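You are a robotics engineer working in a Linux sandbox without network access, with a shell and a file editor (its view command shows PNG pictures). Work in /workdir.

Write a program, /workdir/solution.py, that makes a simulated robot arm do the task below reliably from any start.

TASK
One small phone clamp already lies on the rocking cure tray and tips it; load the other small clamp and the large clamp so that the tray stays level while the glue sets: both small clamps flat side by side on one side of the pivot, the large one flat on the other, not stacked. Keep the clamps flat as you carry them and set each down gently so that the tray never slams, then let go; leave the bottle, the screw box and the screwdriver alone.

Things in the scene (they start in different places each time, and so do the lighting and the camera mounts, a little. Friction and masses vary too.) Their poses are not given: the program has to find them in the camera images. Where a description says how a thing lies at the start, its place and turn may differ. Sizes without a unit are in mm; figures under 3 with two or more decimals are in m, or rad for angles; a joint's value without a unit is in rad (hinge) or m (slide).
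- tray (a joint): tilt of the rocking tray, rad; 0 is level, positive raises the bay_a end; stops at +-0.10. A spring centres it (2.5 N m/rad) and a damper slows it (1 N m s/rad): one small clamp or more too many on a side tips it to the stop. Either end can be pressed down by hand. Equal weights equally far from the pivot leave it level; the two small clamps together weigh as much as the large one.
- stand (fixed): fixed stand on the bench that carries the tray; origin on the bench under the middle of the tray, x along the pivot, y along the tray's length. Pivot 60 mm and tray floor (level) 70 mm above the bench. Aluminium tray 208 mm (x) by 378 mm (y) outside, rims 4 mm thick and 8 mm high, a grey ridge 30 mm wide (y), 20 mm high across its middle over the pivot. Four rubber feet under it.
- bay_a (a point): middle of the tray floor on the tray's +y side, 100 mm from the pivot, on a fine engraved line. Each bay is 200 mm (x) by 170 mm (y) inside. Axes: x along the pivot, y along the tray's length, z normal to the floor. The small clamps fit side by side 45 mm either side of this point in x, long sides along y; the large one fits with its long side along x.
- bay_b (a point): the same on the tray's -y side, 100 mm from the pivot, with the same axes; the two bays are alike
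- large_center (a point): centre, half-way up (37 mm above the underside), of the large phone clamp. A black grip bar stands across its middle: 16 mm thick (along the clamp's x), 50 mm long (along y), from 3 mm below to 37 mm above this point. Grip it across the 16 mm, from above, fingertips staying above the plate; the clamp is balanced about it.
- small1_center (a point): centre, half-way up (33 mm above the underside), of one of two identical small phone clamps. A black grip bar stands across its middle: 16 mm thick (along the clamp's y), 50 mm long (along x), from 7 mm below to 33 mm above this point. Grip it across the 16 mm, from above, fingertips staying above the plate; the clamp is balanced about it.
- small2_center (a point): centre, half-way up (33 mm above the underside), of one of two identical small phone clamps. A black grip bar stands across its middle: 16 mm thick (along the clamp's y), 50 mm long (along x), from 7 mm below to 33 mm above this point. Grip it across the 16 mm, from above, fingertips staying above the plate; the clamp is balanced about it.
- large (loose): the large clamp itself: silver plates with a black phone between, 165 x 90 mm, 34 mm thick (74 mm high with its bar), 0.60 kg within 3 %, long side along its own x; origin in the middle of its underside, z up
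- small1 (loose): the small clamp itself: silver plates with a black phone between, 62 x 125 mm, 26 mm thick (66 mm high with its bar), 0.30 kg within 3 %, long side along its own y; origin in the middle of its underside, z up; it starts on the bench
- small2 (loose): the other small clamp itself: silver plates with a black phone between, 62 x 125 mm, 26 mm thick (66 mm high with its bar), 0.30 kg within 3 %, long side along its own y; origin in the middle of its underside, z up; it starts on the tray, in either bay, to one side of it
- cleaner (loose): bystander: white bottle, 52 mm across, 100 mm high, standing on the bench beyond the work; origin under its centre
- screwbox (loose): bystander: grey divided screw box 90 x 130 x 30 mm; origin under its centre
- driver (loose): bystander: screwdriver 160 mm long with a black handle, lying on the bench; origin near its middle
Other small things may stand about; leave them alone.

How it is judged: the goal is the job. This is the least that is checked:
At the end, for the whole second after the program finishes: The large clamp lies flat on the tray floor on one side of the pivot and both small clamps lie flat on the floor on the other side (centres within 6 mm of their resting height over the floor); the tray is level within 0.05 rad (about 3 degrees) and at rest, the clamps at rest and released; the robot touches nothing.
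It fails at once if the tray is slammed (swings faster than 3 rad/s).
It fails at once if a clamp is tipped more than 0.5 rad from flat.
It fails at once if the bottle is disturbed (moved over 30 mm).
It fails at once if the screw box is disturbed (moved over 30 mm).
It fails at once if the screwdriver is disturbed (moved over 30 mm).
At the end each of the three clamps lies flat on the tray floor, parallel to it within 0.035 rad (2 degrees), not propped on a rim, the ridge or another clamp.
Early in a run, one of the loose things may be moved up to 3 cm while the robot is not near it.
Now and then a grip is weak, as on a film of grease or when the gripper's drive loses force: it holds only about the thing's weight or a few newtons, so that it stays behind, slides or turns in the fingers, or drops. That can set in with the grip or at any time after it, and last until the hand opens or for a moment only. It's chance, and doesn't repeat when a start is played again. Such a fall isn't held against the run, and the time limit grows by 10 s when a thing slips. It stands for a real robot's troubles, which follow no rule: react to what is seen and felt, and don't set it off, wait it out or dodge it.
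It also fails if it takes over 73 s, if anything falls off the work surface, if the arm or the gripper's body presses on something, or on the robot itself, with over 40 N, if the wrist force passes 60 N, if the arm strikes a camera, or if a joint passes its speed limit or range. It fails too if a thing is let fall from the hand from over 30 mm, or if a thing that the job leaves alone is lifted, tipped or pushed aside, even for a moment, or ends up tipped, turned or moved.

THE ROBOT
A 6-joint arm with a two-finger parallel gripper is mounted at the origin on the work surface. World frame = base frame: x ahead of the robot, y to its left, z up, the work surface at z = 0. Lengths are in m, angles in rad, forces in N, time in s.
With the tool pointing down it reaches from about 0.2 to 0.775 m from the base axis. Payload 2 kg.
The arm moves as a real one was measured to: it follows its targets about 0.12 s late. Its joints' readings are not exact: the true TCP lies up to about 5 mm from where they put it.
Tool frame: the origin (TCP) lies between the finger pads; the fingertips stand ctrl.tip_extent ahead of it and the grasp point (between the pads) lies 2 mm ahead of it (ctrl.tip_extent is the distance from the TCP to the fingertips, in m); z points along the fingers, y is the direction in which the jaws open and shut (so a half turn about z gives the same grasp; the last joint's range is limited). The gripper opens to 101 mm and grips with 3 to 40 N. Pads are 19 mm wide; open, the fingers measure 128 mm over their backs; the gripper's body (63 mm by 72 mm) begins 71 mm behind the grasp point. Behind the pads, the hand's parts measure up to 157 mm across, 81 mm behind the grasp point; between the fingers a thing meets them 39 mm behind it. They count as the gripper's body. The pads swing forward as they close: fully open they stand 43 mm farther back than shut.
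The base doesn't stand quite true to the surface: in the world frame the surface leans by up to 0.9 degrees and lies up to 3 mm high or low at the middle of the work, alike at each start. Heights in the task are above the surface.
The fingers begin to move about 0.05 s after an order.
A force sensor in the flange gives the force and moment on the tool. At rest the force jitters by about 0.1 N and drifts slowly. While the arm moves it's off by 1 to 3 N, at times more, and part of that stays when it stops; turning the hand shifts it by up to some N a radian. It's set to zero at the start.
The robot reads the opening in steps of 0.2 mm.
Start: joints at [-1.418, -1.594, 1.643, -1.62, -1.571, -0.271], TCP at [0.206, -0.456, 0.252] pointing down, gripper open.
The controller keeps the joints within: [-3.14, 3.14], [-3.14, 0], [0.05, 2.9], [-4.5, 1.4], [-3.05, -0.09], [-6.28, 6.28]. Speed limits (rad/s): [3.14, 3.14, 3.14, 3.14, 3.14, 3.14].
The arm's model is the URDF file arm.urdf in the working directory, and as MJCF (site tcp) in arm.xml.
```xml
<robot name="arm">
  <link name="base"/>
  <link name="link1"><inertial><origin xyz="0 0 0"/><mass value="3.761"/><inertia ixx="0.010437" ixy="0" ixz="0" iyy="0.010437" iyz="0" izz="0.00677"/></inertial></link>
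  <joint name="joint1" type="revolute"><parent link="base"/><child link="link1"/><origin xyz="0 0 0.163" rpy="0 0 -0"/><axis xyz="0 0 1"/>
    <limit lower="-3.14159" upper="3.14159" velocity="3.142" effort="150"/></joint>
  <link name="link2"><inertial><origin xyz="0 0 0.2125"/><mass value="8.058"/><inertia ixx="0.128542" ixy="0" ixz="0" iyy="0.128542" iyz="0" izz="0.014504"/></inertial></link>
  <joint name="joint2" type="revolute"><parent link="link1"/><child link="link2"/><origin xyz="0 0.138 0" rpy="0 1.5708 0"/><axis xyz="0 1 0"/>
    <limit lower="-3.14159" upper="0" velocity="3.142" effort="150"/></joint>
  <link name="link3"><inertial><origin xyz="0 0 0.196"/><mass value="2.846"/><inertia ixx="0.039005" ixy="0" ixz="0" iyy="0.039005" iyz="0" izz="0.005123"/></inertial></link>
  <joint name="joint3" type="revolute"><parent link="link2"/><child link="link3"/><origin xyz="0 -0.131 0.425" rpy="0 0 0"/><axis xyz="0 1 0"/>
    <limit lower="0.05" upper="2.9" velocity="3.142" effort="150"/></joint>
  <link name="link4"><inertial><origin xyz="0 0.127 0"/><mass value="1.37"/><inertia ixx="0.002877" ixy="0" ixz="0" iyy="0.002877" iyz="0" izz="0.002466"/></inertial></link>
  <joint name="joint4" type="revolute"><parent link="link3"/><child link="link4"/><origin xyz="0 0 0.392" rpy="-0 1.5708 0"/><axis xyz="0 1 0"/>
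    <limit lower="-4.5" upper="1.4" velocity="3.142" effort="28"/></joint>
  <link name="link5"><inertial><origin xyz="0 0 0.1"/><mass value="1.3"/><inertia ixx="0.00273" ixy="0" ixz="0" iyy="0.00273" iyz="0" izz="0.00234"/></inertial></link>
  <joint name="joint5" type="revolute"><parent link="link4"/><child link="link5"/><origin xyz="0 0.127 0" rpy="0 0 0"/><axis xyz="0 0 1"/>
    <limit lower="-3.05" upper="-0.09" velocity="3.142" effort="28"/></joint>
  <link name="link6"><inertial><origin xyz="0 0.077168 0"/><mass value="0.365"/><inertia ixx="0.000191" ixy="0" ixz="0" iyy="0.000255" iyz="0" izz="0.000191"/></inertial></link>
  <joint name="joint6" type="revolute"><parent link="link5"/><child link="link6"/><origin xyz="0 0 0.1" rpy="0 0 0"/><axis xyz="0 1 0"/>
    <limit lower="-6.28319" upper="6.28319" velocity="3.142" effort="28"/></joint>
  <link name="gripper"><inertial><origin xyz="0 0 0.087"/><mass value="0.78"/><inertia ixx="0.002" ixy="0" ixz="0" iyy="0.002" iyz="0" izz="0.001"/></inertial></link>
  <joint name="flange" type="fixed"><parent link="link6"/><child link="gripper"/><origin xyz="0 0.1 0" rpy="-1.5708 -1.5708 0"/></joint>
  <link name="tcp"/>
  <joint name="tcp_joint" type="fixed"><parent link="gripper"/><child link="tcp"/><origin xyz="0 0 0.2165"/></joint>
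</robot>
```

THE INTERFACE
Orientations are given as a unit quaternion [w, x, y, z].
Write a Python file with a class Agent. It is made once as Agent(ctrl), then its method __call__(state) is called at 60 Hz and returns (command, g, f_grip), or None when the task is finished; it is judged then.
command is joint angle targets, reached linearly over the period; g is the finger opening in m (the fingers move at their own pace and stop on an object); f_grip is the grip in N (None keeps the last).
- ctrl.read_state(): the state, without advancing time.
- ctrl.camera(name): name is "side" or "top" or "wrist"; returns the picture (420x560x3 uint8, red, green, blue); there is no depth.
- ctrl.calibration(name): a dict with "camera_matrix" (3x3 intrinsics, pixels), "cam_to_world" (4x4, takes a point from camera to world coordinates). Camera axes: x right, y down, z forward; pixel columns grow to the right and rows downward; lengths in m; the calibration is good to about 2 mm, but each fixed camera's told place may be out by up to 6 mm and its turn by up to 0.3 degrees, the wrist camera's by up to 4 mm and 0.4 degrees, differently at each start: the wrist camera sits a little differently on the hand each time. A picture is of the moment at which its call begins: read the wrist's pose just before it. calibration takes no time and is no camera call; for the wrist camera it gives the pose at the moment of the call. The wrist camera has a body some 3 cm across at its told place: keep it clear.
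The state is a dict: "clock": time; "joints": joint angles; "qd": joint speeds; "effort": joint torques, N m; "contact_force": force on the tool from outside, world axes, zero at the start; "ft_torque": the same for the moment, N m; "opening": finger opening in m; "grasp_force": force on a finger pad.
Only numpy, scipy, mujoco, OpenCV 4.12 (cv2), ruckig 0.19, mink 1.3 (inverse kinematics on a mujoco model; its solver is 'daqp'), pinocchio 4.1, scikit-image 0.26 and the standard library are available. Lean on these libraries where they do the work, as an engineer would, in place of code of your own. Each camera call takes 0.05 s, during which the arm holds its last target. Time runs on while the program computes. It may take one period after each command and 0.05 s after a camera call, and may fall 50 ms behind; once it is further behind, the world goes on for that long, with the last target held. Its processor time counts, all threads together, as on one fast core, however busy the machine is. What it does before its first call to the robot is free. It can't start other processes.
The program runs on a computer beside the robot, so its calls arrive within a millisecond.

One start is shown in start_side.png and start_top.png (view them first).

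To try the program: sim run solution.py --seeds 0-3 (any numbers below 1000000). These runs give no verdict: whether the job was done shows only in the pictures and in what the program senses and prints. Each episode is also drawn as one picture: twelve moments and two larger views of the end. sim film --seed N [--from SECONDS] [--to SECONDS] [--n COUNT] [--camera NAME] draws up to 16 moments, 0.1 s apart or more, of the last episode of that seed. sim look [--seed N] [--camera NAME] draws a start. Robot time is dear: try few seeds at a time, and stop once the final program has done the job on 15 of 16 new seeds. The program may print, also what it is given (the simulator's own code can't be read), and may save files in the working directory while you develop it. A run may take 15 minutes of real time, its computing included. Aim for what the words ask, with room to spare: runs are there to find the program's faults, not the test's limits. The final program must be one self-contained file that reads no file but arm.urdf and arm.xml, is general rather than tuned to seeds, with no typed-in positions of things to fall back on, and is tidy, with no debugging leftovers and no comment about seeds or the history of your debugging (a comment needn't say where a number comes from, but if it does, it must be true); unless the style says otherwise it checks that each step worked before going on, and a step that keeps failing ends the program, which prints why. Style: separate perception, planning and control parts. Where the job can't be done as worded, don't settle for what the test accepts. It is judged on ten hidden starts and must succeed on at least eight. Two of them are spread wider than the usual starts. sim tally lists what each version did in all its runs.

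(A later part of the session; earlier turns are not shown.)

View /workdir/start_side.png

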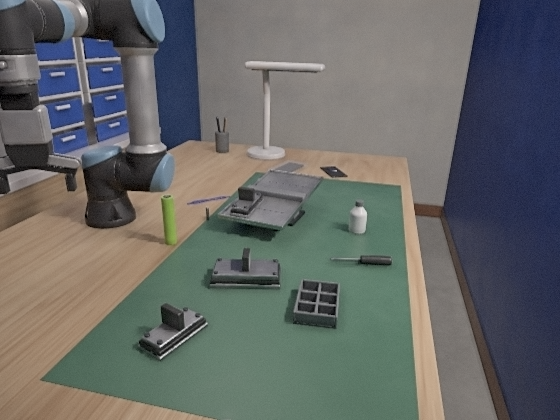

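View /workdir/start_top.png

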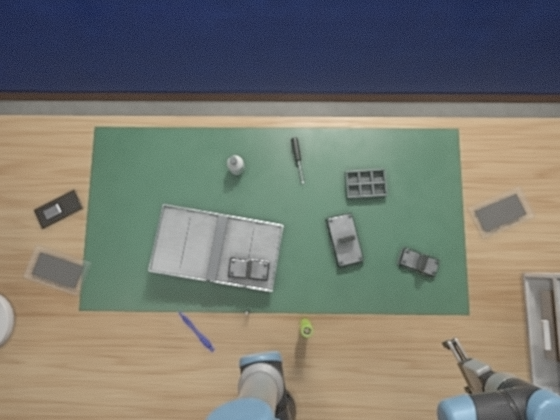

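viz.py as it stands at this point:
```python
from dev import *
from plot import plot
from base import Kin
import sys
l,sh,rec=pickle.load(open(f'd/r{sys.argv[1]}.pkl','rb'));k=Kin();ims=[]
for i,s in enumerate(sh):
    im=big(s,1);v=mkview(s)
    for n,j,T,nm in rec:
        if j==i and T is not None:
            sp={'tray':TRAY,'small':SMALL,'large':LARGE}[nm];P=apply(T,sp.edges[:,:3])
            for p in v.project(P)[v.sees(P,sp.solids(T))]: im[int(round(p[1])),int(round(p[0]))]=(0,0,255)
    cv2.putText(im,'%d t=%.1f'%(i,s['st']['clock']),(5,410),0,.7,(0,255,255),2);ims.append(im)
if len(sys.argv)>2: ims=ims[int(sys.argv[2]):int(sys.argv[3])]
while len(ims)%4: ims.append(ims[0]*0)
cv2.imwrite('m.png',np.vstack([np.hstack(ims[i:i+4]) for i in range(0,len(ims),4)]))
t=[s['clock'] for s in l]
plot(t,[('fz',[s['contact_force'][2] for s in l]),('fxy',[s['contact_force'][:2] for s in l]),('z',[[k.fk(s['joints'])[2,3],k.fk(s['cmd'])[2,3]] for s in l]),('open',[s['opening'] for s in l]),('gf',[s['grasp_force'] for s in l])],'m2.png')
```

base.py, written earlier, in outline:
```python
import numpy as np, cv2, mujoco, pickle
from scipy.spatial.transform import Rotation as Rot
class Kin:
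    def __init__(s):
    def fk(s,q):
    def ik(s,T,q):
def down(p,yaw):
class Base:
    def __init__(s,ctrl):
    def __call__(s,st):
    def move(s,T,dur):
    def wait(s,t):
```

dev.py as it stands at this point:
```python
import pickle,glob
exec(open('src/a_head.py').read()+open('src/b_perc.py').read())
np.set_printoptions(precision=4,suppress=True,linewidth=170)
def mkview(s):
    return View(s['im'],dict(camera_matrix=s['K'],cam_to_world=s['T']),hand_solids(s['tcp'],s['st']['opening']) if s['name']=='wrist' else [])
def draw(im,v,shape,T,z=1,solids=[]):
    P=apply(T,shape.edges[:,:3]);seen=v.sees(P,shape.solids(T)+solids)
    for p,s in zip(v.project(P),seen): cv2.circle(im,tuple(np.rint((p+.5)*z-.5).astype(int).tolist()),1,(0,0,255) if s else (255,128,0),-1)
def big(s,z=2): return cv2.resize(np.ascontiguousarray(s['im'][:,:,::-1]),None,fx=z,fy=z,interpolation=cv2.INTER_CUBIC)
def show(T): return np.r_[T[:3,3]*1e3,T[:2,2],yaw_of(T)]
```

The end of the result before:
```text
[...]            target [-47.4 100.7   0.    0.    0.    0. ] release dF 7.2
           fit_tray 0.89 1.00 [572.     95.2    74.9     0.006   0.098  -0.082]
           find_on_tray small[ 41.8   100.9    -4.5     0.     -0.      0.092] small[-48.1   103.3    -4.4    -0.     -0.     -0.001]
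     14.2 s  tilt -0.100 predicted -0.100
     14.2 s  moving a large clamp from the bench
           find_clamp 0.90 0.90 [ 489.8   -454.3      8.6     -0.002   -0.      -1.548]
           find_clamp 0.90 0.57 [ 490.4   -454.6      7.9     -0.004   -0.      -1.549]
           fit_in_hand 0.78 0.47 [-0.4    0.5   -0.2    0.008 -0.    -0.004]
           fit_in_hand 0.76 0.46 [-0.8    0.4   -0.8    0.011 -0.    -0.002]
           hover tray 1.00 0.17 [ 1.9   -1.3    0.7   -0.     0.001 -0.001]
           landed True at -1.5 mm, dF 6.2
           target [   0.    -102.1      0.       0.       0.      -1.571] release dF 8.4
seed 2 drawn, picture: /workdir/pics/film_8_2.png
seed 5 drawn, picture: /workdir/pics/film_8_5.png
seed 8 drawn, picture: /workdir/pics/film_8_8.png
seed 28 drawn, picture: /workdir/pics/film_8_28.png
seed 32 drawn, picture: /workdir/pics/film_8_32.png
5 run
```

```bash
cd /workdir; python3 viz.py 0.4342 3 11; python3 - <<'E'
import pickle,numpy as np
from base import Kin
k=Kin();l,sh,_=pickle.load(open('d/r0.4342.pkl','rb'))
for s in l:
    if 6.4<s['clock']<7.6: print('%.2f z %.1f fz %.1f gf %.1f op %.1f'%(s['clock'],k.fk(s['joints'])[2,3]*1e3,s['contact_force'][2],s['grasp_force'],s['opening']*1e3))
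E
```

View /workdir/m.png

```text
6.41 z 56.2 fz -3.3 gf 35.2 op 15.1
6.42 z 56.7 fz -3.7 gf 35.2 op 15.1
6.44 z 57.3 fz -3.6 gf 35.2 op 15.1
6.46 z 57.8 fz -3.6 gf 35.2 op 15.1
6.47 z 58.5 fz -3.6 gf 35.2 op 15.1
6.49 z 59.1 fz -3.6 gf 35.2 op 15.1
6.51 z 59.7 fz -3.6 gf 35.2 op 15.1
6.53 z 60.3 fz -3.7 gf 35.2 op 15.1
6.54 z 61.0 fz -3.7 gf 35.2 op 15.1
6.56 z 61.6 fz -3.2 gf 35.2 op 15.1
6.58 z 62.2 fz -3.1 gf 35.2 op 15.1
6.59 z 62.7 fz -2.9 gf 35.2 op 15.1
6.61 z 63.3 fz -3.8 gf 35.2 op 15.1
6.62 z 63.7 fz -3.2 gf 35.2 op 15.1
6.64 z 64.1 fz -2.9 gf 35.2 op 15.1
6.66 z 64.5 fz -2.6 gf 35.2 op 15.1
6.67 z 64.8 fz -2.7 gf 35.2 op 15.1
6.69 z 65.1 fz -2.7 gf 35.2 op 15.1
6.71 z 65.3 fz -2.8 gf 35.2 op 15.1
6.72 z 65.4 fz -2.6 gf 35.2 op 15.1
6.74 z 65.5 fz -2.9 gf 35.2 op 15.1
6.76 z 65.6 fz -3.2 gf 35.2 op 15.1
6.78 z 65.7 fz -3.1 gf 35.2 op 15.1
6.79 z 65.7 fz -3.3 gf 35.2 op 15.1
6.81 z 65.8 fz -3.0 gf 35.2 op 15.1
6.83 z 65.8 fz -3.3 gf 35.2 op 15.1
6.84 z 65.8 fz -3.2 gf 35.2 op 15.1
6.86 z 65.8 fz -3.2 gf 35.2 op 15.1
6.88 z 65.8 fz -3.1 gf 35.2 op 15.1
6.89 z 65.8 fz -3.2 gf 35.2 op 15.1
7.03 z 65.9 fz -2.7 gf 27.0 op 15.3
7.04 z 65.9 fz -2.6 gf 26.3 op 15.3
7.06 z 65.9 fz -2.1 gf 24.2 op 15.3
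7.08 z 65.9 fz -2.0 gf 21.2 op 15.3
7.09 z 65.9 fz -1.0 gf 18.7 op 15.3
7.11 z 66.0 fz -2.1 gf 21.2 op 15.1
7.12 z 66.1 fz -1.9 gf 22.4 op 15.1
7.14 z 66.3 fz -2.4 gf 22.2 op 15.1
7.16 z 66.6 fz -2.3 gf 22.1 op 15.1
7.17 z 67.0 fz -2.2 gf 22.1 op 15.1
7.19 z 67.6 fz -2.2 gf 22.1 op 15.1
7.21 z 68.4 fz -2.5 gf 22.1 op 15.1
7.22 z 69.5 fz -2.7 gf 22.1 op 15.0
7.24 z 70.9 fz -2.7 gf 22.1 op 15.0
7.26 z 72.5 fz -2.7 gf 22.1 op 15.0
7.28 z 74.5 fz -1.9 gf 22.1 op 14.8
7.29 z 76.8 fz -3.1 gf 22.1 op 14.8
7.31 z 79.4 fz -3.4 gf 22.1 op 14.7
7.33 z 82.4 fz -1.9 gf 22.1 op 14.5
7.34 z 85.7 fz -2.1 gf 21.9 op 14.1
7.36 z 89.4 fz -0.3 gf 0.0 op 12.2
7.38 z 93.5 fz -2.3 gf 0.0 op 8.9
7.39 z 97.8 fz -1.7 gf 0.0 op 5.5
7.41 z 102.5 fz -0.2 gf 0.0 op 2.1
7.42 z 107.4 fz 0.5 gf 0.0 op 0.6
7.44 z 112.2 fz 2.5 gf 0.0 op 0.2
7.46 z 116.6 fz 2.9 gf 0.0 op 0.0
7.47 z 120.3 fz 2.7 gf 0.0 op 0.0
7.49 z 123.3 fz 2.7 gf 0.0 op 0.0
7.51 z 125.6 fz 2.2 gf 0.0 op 0.0
7.53 z 127.4 fz 2.0 gf 0.0 op -0.0
7.54 z 128.6 fz 1.5 gf 0.0 op -0.0
7.56 z 129.6 fz 1.1 gf 0.0 op -0.0
7.58 z 130.2 fz -0.1 gf 0.0 op -0.0
7.59 z 130.7 fz -0.1 gf 0.0 op -0.0
```

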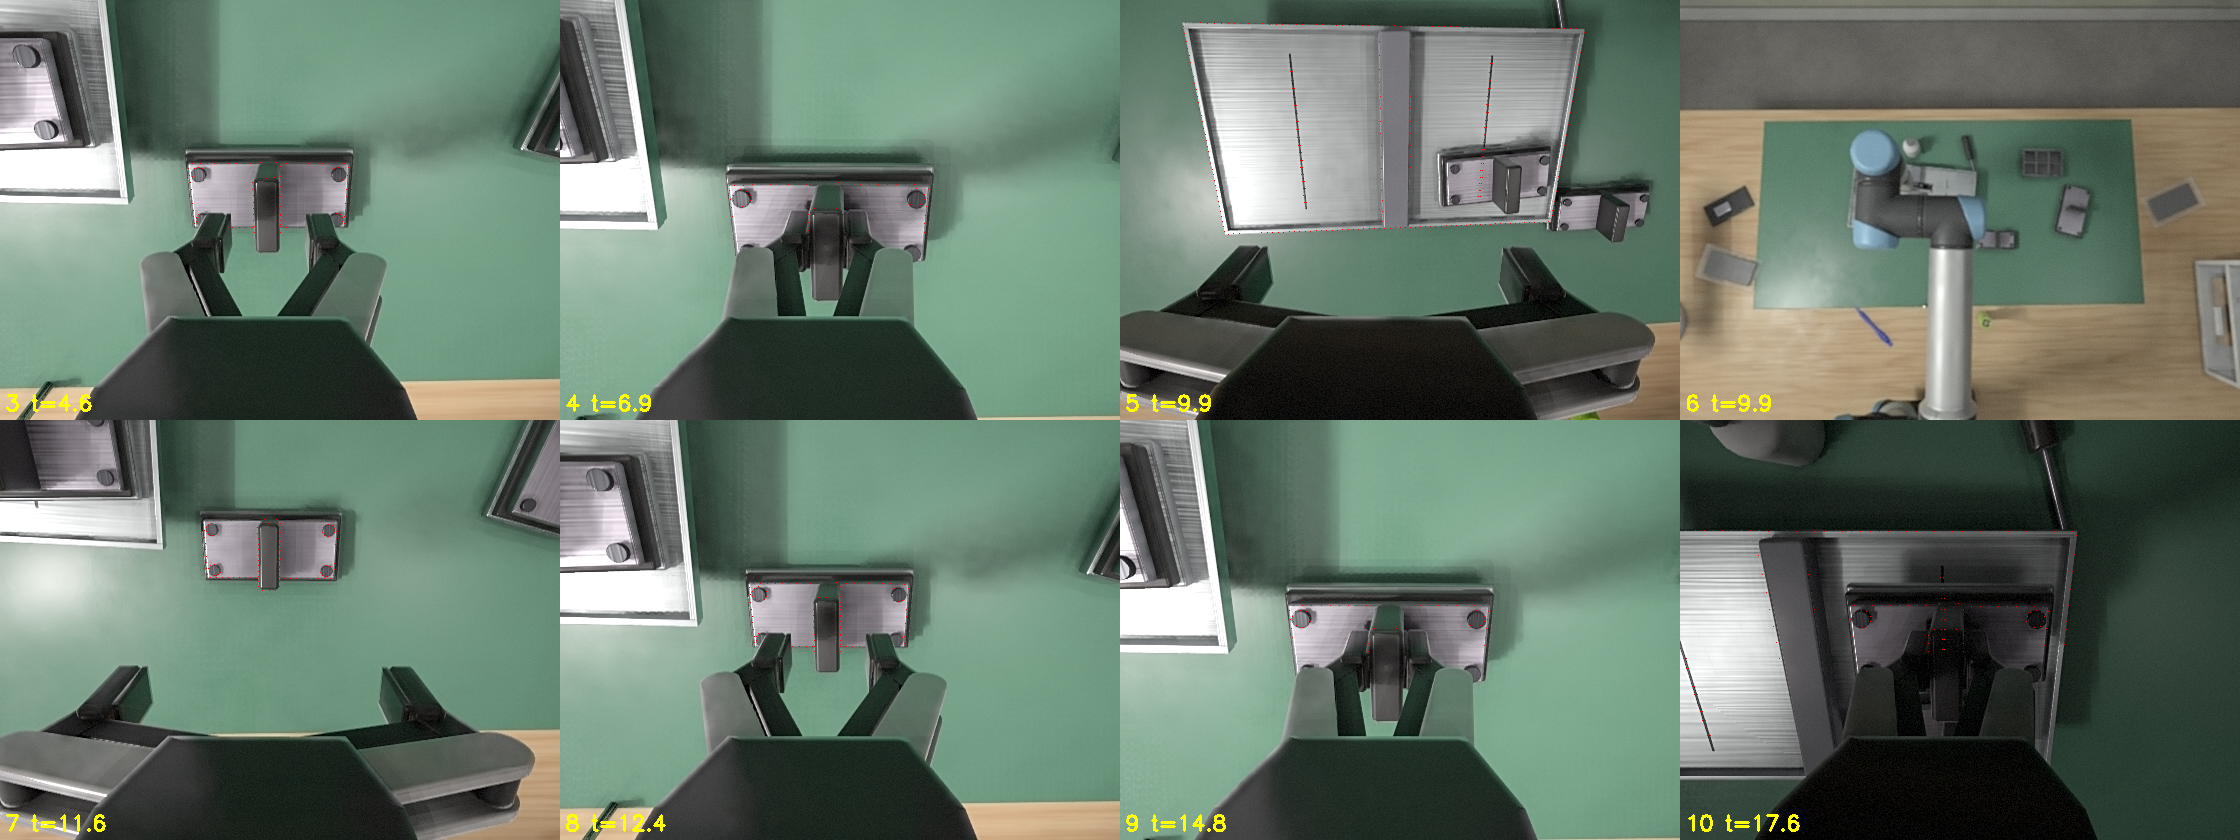

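```bash
cd /workdir; cat > t6.py <<'E'
from dev import *
ims=[]
for f in sorted(glob.glob('d/r*.pkl')):
    l,sh,rec=pickle.load(open(f,'rb'))
    for n,j,T,nm in rec:
        if n=='fit_in_hand' and nm=='small':
            s=sh[j];v=mkview(s);E=SMALL.edges;P=apply(T,E[:,:3]);seen=v.sees(P,SMALL.solids(T));uv=v.project(P);t=v.project(apply(T,E[:,:3]+1e-4*np.cross((0,0,1),E[:,3:])))-uv;nn=np.c_[-t[:,1],t[:,0]]/np.linalg.norm(t,axis=1)[:,None]
            o,c=v._edge_offsets('grey',uv,nn,2);im=big(s,3)
            for p,sn,ok in zip(uv,seen,(abs(o)<1)&(c>.04)):cv2.circle(im,tuple(np.rint((p+.5)*3-.5).astype(int).tolist()),2,(255,128,0) if not sn else (0,255,0) if ok else (0,0,255),-1)
            ims.append(im[450:950,450:1170])
cv2.imwrite('m.png',np.vstack([np.hstack(ims[i:i+3]) for i in range(0,9,3)]))
E
python3 t6.py
```

View /workdir/m.png

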